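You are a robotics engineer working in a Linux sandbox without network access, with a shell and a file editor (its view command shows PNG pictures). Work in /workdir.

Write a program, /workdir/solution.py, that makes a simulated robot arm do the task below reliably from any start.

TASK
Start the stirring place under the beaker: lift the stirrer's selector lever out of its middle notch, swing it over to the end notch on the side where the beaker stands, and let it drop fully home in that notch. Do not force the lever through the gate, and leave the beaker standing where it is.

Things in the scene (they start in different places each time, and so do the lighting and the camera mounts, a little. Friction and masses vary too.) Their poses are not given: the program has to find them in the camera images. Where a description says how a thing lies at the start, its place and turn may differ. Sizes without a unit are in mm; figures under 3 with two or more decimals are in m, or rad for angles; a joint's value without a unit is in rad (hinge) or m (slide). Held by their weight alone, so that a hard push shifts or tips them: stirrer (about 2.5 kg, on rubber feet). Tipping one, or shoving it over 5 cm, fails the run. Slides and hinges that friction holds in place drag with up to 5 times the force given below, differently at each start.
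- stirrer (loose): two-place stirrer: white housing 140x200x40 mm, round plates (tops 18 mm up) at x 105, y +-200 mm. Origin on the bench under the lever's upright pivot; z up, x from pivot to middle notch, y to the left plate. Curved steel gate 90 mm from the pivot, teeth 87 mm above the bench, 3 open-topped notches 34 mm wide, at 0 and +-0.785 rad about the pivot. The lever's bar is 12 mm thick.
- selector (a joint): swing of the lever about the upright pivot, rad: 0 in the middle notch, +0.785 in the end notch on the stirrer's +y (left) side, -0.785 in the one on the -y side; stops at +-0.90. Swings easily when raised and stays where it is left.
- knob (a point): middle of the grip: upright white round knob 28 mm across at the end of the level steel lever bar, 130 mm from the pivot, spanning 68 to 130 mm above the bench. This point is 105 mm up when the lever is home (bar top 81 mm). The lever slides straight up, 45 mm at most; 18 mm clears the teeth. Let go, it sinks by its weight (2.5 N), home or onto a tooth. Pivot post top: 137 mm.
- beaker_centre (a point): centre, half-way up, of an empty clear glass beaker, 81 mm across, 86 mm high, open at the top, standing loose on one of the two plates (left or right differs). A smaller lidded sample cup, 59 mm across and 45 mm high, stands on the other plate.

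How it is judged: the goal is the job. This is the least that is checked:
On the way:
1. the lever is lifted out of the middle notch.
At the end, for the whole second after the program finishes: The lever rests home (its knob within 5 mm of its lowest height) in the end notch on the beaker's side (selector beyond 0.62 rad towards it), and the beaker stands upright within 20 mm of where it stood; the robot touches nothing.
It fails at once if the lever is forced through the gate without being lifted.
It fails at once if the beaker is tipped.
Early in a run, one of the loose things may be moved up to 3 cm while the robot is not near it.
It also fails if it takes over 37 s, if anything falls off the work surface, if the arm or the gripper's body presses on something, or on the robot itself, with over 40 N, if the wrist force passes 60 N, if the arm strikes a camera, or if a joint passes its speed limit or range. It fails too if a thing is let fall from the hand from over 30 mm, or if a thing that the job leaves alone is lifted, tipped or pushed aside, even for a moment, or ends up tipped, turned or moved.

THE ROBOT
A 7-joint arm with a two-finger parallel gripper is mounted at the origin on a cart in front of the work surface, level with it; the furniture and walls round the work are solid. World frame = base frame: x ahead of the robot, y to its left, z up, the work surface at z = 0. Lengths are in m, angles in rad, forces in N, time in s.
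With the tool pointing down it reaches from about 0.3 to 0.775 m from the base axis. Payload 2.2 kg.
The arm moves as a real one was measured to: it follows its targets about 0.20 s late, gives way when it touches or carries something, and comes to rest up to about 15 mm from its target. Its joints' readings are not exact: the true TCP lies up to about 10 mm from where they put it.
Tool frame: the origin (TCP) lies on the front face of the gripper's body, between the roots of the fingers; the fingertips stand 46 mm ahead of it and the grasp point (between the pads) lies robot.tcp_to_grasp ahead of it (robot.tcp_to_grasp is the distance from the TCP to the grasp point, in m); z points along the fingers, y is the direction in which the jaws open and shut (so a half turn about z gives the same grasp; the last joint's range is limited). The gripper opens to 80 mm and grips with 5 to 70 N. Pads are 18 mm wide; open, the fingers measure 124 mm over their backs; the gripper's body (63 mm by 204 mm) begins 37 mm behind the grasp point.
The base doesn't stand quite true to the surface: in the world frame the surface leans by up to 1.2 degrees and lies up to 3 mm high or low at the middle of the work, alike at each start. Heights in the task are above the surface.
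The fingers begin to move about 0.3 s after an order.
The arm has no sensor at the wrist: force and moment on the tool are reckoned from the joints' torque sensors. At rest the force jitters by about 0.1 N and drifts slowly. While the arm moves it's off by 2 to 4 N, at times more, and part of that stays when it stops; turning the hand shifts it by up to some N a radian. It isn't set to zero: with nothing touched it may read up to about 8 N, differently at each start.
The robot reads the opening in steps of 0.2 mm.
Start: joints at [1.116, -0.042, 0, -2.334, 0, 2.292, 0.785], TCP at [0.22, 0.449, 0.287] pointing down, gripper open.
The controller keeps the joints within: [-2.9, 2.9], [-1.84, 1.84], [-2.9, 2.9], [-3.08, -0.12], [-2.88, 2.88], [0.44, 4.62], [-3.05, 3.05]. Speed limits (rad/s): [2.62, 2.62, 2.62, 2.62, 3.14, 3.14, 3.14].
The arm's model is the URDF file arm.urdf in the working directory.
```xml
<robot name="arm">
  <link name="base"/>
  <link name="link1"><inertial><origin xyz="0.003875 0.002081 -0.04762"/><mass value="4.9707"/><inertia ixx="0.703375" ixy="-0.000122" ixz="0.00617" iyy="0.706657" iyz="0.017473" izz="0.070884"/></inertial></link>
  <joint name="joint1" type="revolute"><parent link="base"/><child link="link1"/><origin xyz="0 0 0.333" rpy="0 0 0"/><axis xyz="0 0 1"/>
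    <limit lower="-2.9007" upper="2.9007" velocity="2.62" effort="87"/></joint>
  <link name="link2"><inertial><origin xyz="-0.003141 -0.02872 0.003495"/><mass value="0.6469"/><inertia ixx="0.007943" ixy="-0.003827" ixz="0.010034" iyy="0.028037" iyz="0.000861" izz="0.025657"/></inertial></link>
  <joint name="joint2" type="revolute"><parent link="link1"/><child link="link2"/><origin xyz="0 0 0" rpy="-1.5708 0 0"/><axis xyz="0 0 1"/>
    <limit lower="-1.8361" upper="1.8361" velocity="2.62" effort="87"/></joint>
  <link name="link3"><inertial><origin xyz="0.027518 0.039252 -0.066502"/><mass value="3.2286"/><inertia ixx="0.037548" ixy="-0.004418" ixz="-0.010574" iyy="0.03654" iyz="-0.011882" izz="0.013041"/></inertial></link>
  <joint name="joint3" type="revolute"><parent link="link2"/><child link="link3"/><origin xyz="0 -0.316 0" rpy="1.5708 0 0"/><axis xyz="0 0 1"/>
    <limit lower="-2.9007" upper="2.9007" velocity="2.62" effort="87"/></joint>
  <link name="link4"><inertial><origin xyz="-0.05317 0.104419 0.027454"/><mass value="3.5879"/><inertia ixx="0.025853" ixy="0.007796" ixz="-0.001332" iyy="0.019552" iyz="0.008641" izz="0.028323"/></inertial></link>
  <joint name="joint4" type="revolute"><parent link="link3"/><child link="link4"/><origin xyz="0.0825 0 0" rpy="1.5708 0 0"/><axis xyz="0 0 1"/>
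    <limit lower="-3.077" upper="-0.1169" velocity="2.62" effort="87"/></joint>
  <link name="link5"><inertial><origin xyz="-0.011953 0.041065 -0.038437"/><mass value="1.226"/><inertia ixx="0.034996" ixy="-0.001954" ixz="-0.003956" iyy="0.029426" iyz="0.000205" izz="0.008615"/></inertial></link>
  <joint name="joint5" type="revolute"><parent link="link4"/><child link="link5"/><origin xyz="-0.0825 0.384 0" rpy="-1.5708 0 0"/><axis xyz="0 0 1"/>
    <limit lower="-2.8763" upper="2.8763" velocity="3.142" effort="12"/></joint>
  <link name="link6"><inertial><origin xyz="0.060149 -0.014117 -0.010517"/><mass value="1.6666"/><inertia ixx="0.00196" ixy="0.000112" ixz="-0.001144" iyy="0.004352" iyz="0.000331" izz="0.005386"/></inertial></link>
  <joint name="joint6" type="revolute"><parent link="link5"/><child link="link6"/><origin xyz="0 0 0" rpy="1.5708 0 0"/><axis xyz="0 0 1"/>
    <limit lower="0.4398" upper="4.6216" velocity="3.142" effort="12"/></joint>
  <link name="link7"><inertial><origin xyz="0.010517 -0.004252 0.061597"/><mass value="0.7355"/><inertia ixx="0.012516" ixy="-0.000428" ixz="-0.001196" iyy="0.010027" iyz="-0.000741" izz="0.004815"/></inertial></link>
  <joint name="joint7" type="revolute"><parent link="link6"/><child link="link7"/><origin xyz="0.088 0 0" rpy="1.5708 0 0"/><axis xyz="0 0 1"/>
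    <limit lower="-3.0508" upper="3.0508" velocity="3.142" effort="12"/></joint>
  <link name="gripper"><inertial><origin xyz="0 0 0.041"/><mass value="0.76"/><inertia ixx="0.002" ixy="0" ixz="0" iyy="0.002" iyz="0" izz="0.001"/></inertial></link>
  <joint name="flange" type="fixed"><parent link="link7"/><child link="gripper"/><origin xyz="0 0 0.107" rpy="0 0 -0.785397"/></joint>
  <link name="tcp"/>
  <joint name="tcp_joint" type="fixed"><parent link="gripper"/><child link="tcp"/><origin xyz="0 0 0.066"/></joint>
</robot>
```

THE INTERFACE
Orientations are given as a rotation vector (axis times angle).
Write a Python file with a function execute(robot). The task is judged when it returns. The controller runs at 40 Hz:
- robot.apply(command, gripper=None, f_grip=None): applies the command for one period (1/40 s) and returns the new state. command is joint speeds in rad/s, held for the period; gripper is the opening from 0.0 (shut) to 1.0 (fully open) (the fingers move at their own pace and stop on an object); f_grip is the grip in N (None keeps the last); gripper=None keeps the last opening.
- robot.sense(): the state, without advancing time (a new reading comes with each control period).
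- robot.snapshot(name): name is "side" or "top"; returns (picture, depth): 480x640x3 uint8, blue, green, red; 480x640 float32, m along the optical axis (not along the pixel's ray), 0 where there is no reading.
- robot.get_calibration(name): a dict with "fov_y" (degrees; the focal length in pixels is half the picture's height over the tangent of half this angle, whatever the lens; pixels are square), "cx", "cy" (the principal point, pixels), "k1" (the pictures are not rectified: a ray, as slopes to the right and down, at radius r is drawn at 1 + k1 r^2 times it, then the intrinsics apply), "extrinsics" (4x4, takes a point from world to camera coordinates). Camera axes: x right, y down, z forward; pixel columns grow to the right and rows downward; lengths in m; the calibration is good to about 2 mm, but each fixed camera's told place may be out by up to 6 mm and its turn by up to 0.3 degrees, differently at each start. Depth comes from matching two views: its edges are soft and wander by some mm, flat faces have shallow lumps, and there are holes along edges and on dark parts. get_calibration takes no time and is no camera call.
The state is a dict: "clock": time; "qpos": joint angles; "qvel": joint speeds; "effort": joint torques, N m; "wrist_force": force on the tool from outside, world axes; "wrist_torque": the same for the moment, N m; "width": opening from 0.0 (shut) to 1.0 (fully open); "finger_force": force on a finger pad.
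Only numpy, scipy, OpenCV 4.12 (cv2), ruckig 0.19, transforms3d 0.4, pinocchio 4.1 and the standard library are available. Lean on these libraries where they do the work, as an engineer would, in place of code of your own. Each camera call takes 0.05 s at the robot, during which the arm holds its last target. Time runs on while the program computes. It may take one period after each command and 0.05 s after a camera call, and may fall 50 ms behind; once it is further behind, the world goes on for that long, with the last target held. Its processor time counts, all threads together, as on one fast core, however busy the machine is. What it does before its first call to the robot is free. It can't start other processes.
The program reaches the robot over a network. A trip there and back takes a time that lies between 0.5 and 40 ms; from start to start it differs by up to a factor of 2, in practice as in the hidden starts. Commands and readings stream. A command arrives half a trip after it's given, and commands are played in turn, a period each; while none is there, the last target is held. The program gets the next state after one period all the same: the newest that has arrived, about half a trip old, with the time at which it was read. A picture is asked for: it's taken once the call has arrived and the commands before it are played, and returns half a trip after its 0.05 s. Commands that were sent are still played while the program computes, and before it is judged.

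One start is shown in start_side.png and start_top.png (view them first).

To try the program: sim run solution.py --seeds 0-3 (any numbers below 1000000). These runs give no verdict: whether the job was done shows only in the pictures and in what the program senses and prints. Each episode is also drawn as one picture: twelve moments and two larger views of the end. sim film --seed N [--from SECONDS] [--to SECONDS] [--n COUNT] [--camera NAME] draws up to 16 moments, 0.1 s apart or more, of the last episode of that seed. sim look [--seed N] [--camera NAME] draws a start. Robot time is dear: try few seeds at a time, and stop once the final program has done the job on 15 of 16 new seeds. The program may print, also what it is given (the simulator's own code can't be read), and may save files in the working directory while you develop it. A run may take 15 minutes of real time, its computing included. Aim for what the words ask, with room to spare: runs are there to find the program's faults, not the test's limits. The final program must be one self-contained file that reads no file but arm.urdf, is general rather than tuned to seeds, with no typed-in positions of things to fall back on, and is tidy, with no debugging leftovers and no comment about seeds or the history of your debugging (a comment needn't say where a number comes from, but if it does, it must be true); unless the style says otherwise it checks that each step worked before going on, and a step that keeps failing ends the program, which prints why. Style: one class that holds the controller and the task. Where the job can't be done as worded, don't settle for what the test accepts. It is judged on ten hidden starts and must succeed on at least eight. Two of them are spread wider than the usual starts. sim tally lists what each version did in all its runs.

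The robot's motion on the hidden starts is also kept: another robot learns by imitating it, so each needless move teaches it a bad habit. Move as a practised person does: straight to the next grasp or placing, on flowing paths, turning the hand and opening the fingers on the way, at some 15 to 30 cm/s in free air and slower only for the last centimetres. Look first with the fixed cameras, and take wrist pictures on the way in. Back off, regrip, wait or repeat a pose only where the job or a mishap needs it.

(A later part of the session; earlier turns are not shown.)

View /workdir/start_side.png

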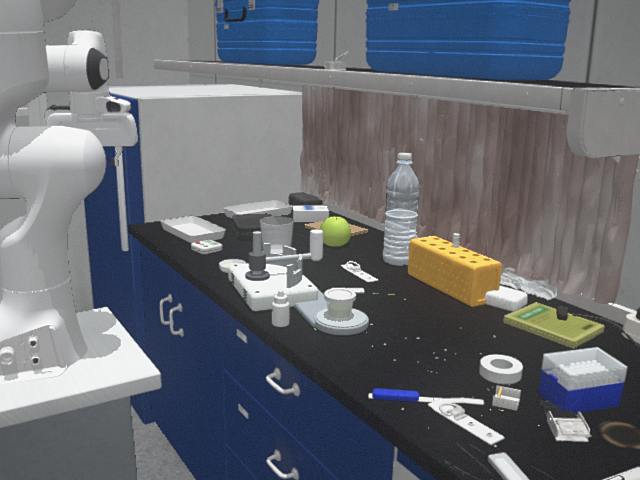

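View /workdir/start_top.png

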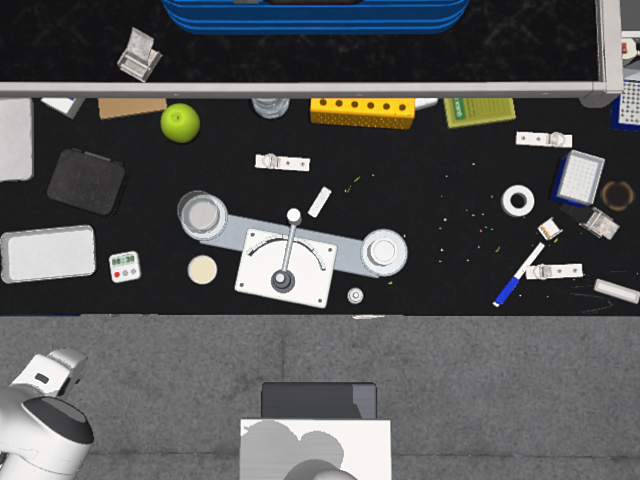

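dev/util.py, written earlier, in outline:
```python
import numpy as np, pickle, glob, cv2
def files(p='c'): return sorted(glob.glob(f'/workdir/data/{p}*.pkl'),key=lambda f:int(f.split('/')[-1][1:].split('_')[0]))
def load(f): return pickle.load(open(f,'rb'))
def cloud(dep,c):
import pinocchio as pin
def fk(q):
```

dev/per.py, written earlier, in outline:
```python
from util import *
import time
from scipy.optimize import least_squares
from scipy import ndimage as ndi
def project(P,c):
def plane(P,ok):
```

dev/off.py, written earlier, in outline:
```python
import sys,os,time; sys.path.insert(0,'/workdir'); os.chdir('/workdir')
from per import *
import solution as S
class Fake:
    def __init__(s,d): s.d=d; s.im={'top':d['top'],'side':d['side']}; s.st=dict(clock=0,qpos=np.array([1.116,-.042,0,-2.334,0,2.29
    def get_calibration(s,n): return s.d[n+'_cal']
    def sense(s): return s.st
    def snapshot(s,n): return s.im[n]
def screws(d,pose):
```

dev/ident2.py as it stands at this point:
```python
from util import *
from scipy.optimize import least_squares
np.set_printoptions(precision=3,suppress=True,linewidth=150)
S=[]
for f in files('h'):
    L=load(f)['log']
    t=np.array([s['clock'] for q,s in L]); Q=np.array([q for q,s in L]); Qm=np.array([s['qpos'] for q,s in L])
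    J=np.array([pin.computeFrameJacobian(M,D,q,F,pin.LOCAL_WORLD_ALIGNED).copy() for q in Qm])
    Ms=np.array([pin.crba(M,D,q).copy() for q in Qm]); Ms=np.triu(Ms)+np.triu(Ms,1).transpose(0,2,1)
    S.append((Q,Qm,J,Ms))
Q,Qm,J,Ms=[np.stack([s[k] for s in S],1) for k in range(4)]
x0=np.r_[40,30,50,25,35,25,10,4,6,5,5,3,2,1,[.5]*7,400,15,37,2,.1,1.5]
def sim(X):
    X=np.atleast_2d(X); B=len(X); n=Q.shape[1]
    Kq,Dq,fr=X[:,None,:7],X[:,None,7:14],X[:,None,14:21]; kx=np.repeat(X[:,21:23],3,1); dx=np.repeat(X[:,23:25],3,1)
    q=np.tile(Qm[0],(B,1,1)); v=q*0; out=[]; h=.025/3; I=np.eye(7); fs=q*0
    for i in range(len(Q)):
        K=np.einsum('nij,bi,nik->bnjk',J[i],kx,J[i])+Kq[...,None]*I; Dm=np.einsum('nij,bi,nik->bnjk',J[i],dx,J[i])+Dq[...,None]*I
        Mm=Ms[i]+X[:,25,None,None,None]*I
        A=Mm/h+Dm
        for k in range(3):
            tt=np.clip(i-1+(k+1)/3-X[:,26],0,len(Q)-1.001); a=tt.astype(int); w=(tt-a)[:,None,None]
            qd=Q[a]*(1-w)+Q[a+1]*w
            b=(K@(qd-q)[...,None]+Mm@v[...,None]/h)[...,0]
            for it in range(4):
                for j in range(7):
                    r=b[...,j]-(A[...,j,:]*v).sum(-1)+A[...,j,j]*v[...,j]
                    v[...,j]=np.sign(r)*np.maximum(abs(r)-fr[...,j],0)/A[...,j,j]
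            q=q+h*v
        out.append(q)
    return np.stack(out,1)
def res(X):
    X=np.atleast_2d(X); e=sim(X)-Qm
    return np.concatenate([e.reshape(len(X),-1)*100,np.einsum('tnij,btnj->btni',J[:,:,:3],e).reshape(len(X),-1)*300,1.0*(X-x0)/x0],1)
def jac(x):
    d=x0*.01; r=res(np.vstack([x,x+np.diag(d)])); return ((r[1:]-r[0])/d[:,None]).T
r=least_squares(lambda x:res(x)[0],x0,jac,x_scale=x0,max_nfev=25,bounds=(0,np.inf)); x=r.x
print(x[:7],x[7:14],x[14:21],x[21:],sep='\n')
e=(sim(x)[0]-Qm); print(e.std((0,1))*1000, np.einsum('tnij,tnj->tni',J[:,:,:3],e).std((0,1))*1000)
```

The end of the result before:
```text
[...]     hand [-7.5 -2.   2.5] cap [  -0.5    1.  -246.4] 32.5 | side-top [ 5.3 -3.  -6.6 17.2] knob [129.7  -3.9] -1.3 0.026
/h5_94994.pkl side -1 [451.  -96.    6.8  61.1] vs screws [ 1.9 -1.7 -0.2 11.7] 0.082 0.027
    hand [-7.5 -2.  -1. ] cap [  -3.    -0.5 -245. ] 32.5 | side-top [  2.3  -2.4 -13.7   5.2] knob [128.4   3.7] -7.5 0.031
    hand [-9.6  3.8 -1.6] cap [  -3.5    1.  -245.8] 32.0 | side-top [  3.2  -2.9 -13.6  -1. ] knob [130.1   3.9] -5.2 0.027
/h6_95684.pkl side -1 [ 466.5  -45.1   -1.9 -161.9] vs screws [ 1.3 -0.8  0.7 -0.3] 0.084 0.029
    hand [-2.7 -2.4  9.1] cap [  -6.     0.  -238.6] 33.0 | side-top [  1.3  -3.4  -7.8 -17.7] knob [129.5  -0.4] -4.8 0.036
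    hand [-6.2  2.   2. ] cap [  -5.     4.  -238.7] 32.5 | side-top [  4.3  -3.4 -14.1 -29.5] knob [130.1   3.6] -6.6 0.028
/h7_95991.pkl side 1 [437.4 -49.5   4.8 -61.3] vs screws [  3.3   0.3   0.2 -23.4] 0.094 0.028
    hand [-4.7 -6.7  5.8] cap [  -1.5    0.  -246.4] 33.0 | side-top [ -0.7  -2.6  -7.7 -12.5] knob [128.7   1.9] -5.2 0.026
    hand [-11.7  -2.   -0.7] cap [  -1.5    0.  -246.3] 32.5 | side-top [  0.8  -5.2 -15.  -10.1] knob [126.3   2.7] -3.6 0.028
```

```bash
cd /workdir; cat > dev/tail.py <<'E'


import pickle, time, os
class Logged(SelectorTask):
    def __init__(s, robot):
        s.log=[]; s.shots=[]; s.ev=[]; super().__init__(robot)
    def step(s,pose,*a,**k):
        super().step(pose,*a,**k); s.log.append(dict(s.state,pose=pose.copy(),exp=s.expected.homogeneous.copy(),trim=s.trim.copy(),qt=s.joint_target.copy(),stirrer=s.stirrer.copy()))
    def look_from_side(s,*a):
        old=s.stirrer.copy(); super().look_from_side(*a)
        print('  t=%.2f look: moved'%s.state['clock'],((s.stirrer-old)*1000).round(1),'swing %.3f raised %.1f'%(s.swing,s.raised*1000))
    def carry_lever(s):
        print('  t=%.2f gripped width %.1f'%(s.state['clock'],s.width()*1000))
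        if EXTRA: s.robot.snapshot('side'); s.robot.snapshot('top')
        super().carry_lever()
class Rec:
    def __init__(s,r): s.r=r; s.tcp_to_grasp=r.tcp_to_grasp; s.shots=[]; s.apply=r.apply; s.sense=r.sense; s.get_calibration=r.get_calibration
    def snapshot(s,n):
        a=s.r.sense(); im=s.r.snapshot(n); s.shots.append((n,a,s.r.sense(),im)); return im
def execute(robot):
    r=Rec(robot); k=Logged(r); k.run(); print('  stirrer',k.stirrer.round(3))
    d=dict(log=k.log,shots=r.shots,top_cal=robot.get_calibration('top'),side_cal=robot.get_calibration('side'))
    pickle.dump(d,open(f"/workdir/data/r{len(os.listdir('/workdir/data'))}_{int(time.time()*1000)%100000}.pkl","wb"))
E
cat > dev/run.sh <<'E'
cd /workdir; cat solution.py dev/tail.py > dev/logged.py; echo "EXTRA=${2:-0}" >> dev/logged.py; sim run dev/logged.py --seeds $1
E
cat > dev/pl.py <<'E'
from util import *
import sys
pan=[]
for f in files('r')[-int(sys.argv[1]):]:
    d=load(f); L=d['log']; t=np.array([s['clock'] for s in L])
    T=np.array([fk(s['qpos']) for s in L]); p=T[:,:3,3]+.0374*T[:,:3,2]; e=np.array([s['exp'][:3,3] for s in L])
    st=L[-3]['stirrer']; r=p-st[:3]; a=np.arctan2(r[:,1],r[:,0])-st[3]
    v=np.linalg.norm(np.gradient(p,t,axis=0),axis=1)
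    pan+=[(f[-13:]+' err mm',t,np.clip((p-e)*1000,-15,15)),('force',t,[s['wrist_force'] for s in L]),('r-130, angle*50, z-113, speed cm/s, width',t,np.clip(np.c_[np.hypot(r[:,0],r[:,1])*1000-130,a*50,r[:,2]*1000-113,v*100,[s['width']*80-28 for s in L]],-45,55))]
plot(pan,'/workdir/pics/b.png',W=640,H=300,cols=3)
E
bash dev/run.sh 8-9 1; python dev/pl.py 2
```

View /workdir/pics/b.png

```text
seed 8: ran (8.74 s, 0.17 s of it while the program computed)
  peaks (forces smoothed over 0.04 s; joint_speed as a share of its limit): {'wrist_N': 12.89, 'joint_speed': 0.36}
  printed:
      t=2.41 look: moved [  1.1   3.9   6.7 -23.3] swing -0.008 raised -5.8
      t=3.89 gripped width 27.2
      t=7.33 look: moved [ 2.1 -3.1 -8.7 16.8] swing 0.773 raised -9.2
    Done: lever at +0.77 rad, -9 mm from home, beaker on the left
      stirrer [0.46  0.109 0.002 0.11 ]
seed 9: ran (9.22 s, 0.23 s of it while the program computed)
  peaks (forces smoothed over 0.04 s; joint_speed as a share of its limit): {'wrist_N': 12.54, 'joint_speed': 0.37}
  printed:
      t=2.91 look: moved [-8.5 -5.4  9.5 19.9] swing -0.006 raised -6.5
      t=4.39 gripped width 27.2
      t=7.81 look: moved [ 1.4 -0.1  3.5 -0.6] swing -0.813 raised -5.3
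    Done: lever at -0.81 rad, -5 mm from home, beaker on the right
      stirrer [ 0.443 -0.066  0.019  0.016]
seed 8 drawn, picture: /workdir/pics/film_10_8.png
seed 9 drawn, picture: /workdir/pics/film_10_9.png
2 run
```

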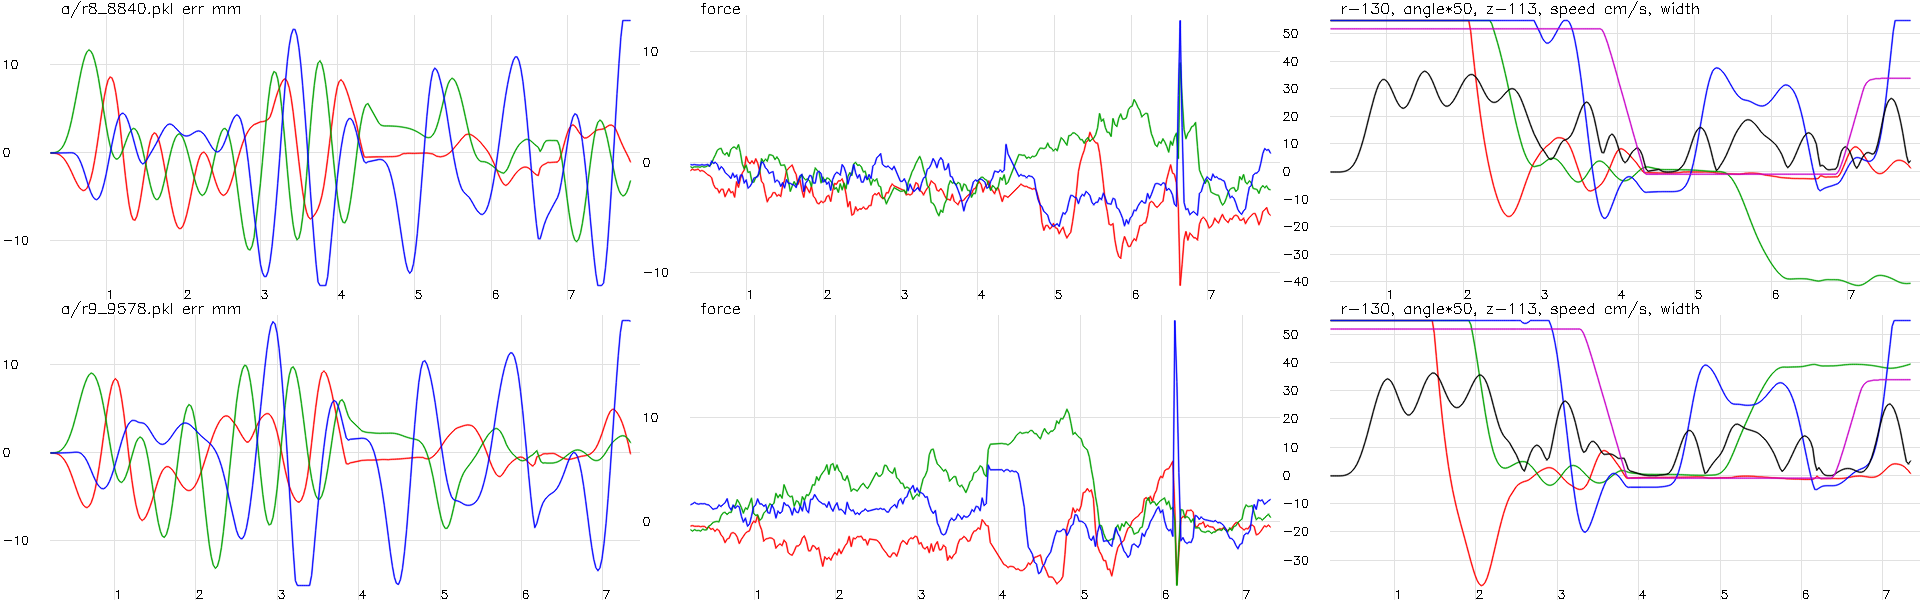

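```bash
cd /workdir/dev; cat > ident3.py <<'E'
from util import *
from scipy.optimize import least_squares
np.set_printoptions(precision=3,suppress=True,linewidth=150)
def prep(t,Q,Qm,n):
    g=t[0]+np.arange(n)*.025
    tt=np.c_[t-.0249,t].ravel(); QQ=np.stack([np.vstack([Q[:1],Q[:-1]]),Q],1).reshape(-1,7); tt=np.maximum.accumulate(tt)
    Q=np.stack([np.interp(g,tt,QQ[:,k]) for k in range(7)],1)
    from scipy.interpolate import PchipInterpolator as PI
    k=np.r_[True,np.diff(t)>1e-6]; Qm=PI(t[k],Qm[k])(np.minimum(g,t[-1])); w=(g<=t[-1])*1.
    J=np.array([pin.computeFrameJacobian(M,D,q,F,pin.LOCAL_WORLD_ALIGNED).copy() for q in Qm])
    Ms=np.array([pin.crba(M,D,q).copy() for q in Qm]); Ms=np.triu(Ms)+np.triu(Ms,1).transpose(0,2,1)
    V=np.gradient(Qm,.025,axis=0); C=np.array([pin.rnea(M,D,q,v,0*v).copy()-pin.computeGeneralizedGravity(M,D,q) for q,v in zip(Qm,V)])
    return Q,Qm,J,Ms,w,C
S=[]
for f in files('h')[:3]:
    L=load(f)['log']; S.append(prep(np.array([s['clock'] for q,s in L]),np.array([q for q,s in L]),np.array([s['qpos'] for q,s in L]),375))
for f in files('r'):
    L=load(f)['log']; L=L[:[s['width']<.45 for s in L].index(True)]
    S.append(prep(np.array([s['clock'] for s in L]),np.array([s['qt'] for s in L]),np.array([s['qpos'] for s in L]),375))
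Q,Qm,J,Ms,W,C=[np.stack([s[k] for s in S],1) for k in range(6)]
x0=np.r_[40,30,50,25,35,25,10,4,6,5,5,3,2,1,[.7]*7,400,15,37,2,.1,1.,[.1]*7]
def sim(X):
    X=np.atleast_2d(X); B=len(X); n=Q.shape[1]
    Kq,Dq,fr=X[:,None,:7],X[:,None,7:14],X[:,None,14:21]; kx=np.repeat(X[:,21:23],3,1); dx=np.repeat(X[:,23:25],3,1)
    q=np.tile(Qm[0],(B,1,1)); v=q*0; out=[]; N=4; h=.025/N; I=np.eye(7)
    for i in range(len(Q)):
        K=np.einsum('nij,bi,nik->bnjk',J[i],kx,J[i])+Kq[...,None]*I; Dm=np.einsum('nij,bi,nik->bnjk',J[i],dx,J[i])+Dq[...,None]*I
        Mm=Ms[i]+X[:,25,None,None,None]*I
        A=Mm/h+Dm
        for k in range(N):
            tt=np.clip(i-1+(k+.5)/N-X[:,26],0,len(Q)-1.001); a=tt.astype(int); w=(tt-a)[:,None,None]
            qd=Q[a]*(1-w)+Q[a+1]*w
            b=(K@(qd-q)[...,None]+Mm@v[...,None]/h)[...,0]-C[i]+(X[:,None,27:34]-.1)*min(1,i/40)
            for it in range(3):
                for j in range(7):
                    r=b[...,j]-(A[...,j,:]*v).sum(-1)+A[...,j,j]*v[...,j]
                    v[...,j]=np.sign(r)*np.maximum(abs(r)-fr[...,j],0)/A[...,j,j]
            q=q+h*v
        out.append(q)
    return np.stack(out,1)
def res(X):
    X=np.atleast_2d(X); e=(sim(X)-Qm)*W[...,None]
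    return np.concatenate([e.reshape(len(X),-1)*100,np.einsum('tnij,btnj->btni',J[:,:,:3],e).reshape(len(X),-1)*300,2.0*(X-x0)/x0],1)
def jac(x):
    d=x0*.01; r=res(np.vstack([x,x+np.diag(d)])); return ((r[1:]-r[0])/d[:,None]).T
lo=np.zeros(34); lo[26:]=-3
r=least_squares(lambda x:res(x)[0],x0,jac,x_scale=x0,max_nfev=30,bounds=(lo,np.inf)); x=r.x
print(x[:7],x[7:14],x[14:21],x[21:27],x[27:]-.1,sep='\n'); np.save('servo.npy',x)
e=(sim(x)[0]-Qm)*W[...,None]; print(e.std((0,1))*1000, np.einsum('tnij,tnj->tni',J[:,:,:3],e).std(0)*1000)
E
time python ident3.py
```

View /workdir/pics/film_10_8.png

```text
[39.182 32.12  52.078 22.542 32.62  31.503 13.132]
[5.033 7.242 5.404 5.599 3.185 3.271 1.645]
[0.766 1.108 0.632 0.727 1.307 0.771 0.46 ]
[305.596  16.225  27.498   2.241   0.067   2.745]
[ 0.018  0.74  -0.198 -0.102 -0.047 -0.025 -0.034]
[1.179 1.322 1.162 1.748 0.496 1.037 0.506] [[0.524 0.586 0.512]
 [0.558 0.625 0.462]
 [0.528 0.619 0.498]
 [0.91  0.629 0.555]
 [0.92  0.629 0.509]]

real	0m15.565s
user	0m28.770s
sys	0m0.152s
```

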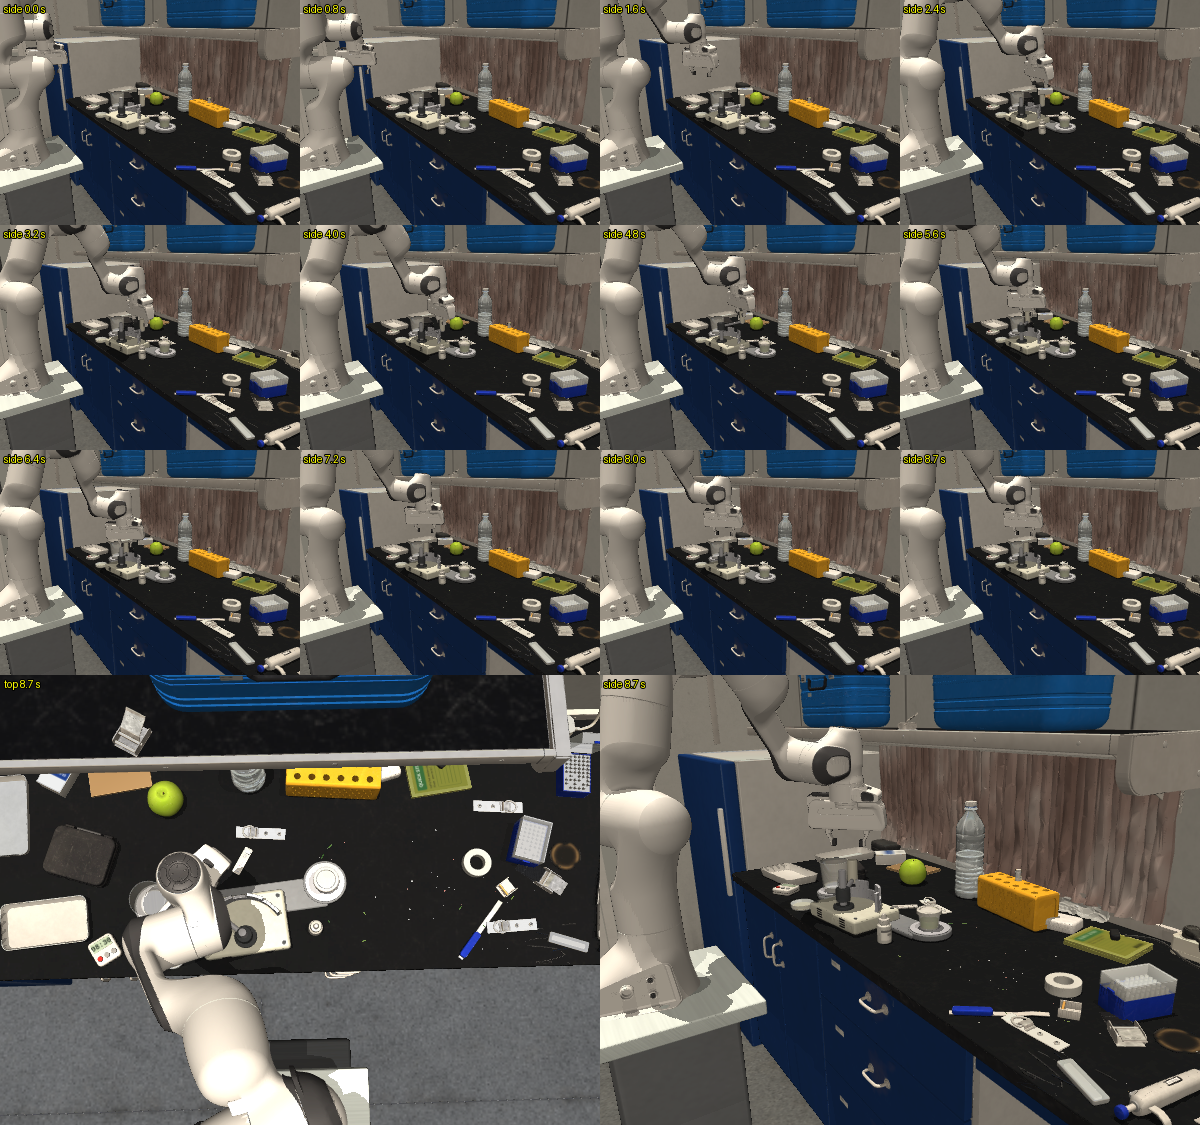

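```bash
cd /workdir/dev; cat > v4.py <<'E'
from per import *
import sys
rows=[]
for f in files('r')[-int(sys.argv[1]):]:
    d=load(f); row=[]
    for n,a,s,(im,dep) in d['shots']:
        print(n,a['clock'],s['clock'])
        if n!='side': continue
        T=fk(s['qpos']);cal=d['side_cal']
        u,v=project(T[:3,3],cal).astype(int); sl=(slice(v-25,v+75),slice(u-60,u+40))
        row.append(cv2.resize(im[sl],None,fx=6,fy=6,interpolation=cv2.INTER_CUBIC))
    rows.append(np.hstack(row[:3]))
cv2.imwrite('../pics/a.png',np.vstack(rows))
E
python v4.py 2
```

View /workdir/pics/a.png

```text
top 0.125 0.1833
side 2.9083 2.9667
side 4.3917 4.4583
top 4.4583 4.5083
side 7.8083 7.8667
top 0.125 0.1833
side 2.4083 2.4667
side 3.8917 3.9583
top 3.9583 4.0083
side 7.3333 7.3917
```

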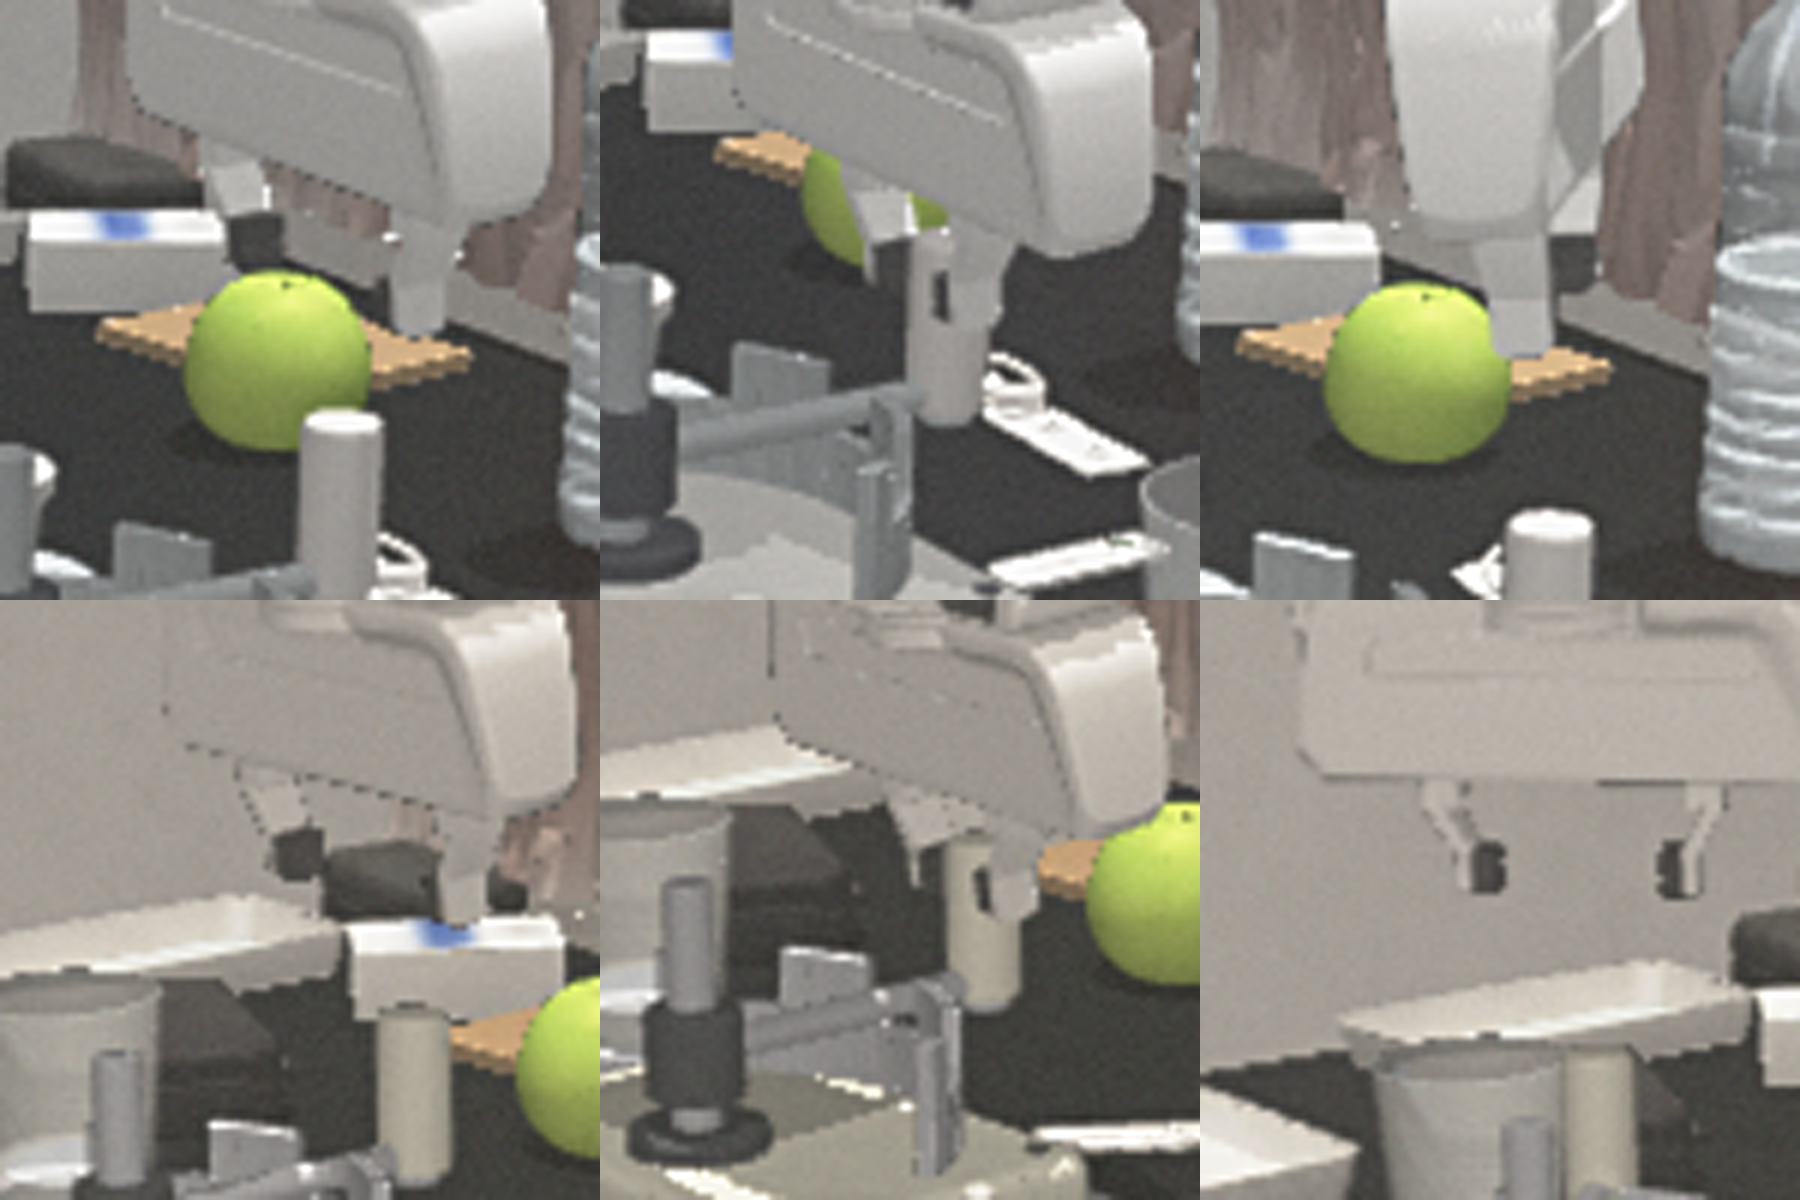

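```bash
cd /workdir/dev; cat > off2.py <<'E'
from off import *
for f in files('r')[-int(sys.argv[1]):]:
    d=load(f); d['top']=d['shots'][0][3]; d['side']=None; r=Fake(d); k=S.SelectorTask(r); k.find_stirrer(); st0=k.stirrer.copy(); sc=screws(d,st0)
    print(f)
    for n,a,s,im in d['shots'][1:]:
        T=fk(s['qpos'])
        if n=='top':
            c,rad=cap(d,im,T); sh=T[:3,:3]@(c+[0,0,.2445]); print('   top-based stirrer',(sc-np.r_[sh,0])*1000); continue
        v=(fk(s['qpos']+.01*s['qvel'])-T)[:3,3]*100
        r.st=k.state=s; r.im['side']=im; k.stirrer=st0.copy(); k.fit_knob=lambda *a:(0,0); k.look_from_side()
        print('   v',v*1000,'shift',k.camera_shift*1000,'stirrer',k.stirrer*1000,'grasp pt',k.local(T[:3,3]+.0374*T[:3,2],k.stirrer)*1000)
E
OMP_NUM_THREADS=1 python off2.py 2
```

```text
/workdir/data/r8_8840.pkl
   v [ 37.8  34.8 -94.7] shift [ -4.3   8.9 -14. ] stirrer [441.8 -66.3  15.4  16.8] grasp pt [136.    5.7 165.3]
   v [ -0.4 -19.9   0.7] shift [-4.9  8.  -8. ] stirrer [442.7 -66.    9.8  22.8] grasp pt [128.8   2.9 111.3]
   top-based stirrer [444.4 -64.2   2.3  13.7]
   v [-34.5  42.6 -84.8] shift [ -5.8   8.8 -17.1] stirrer [443.5 -66.2  18.9   7.9] grasp pt [ 88.  -91.8 188.7]
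/workdir/data/r9_9578.pkl
   v [ 31.2  46.5 -73.9] shift [-2.2 -9.5 -9.6] stirrer [457.6 112.2  10.5  93.1] grasp pt [125.   10.4 172. ]
   v [ 2.  -9.2  0.7] shift [ -0.8  -9.5 -11.7] stirrer [456.2 110.4  13.1 114.2] grasp pt [130.9   1.  106.4]
   top-based stirrer [455.3 113.7   1.3 113.4]
   v [-49.6 -28.2 -87.6] shift [-4.8 -6.9 -1.7] stirrer [459.1 109.1   1.8 106.5] grasp pt [ 88.8  93.9 199.1]
```

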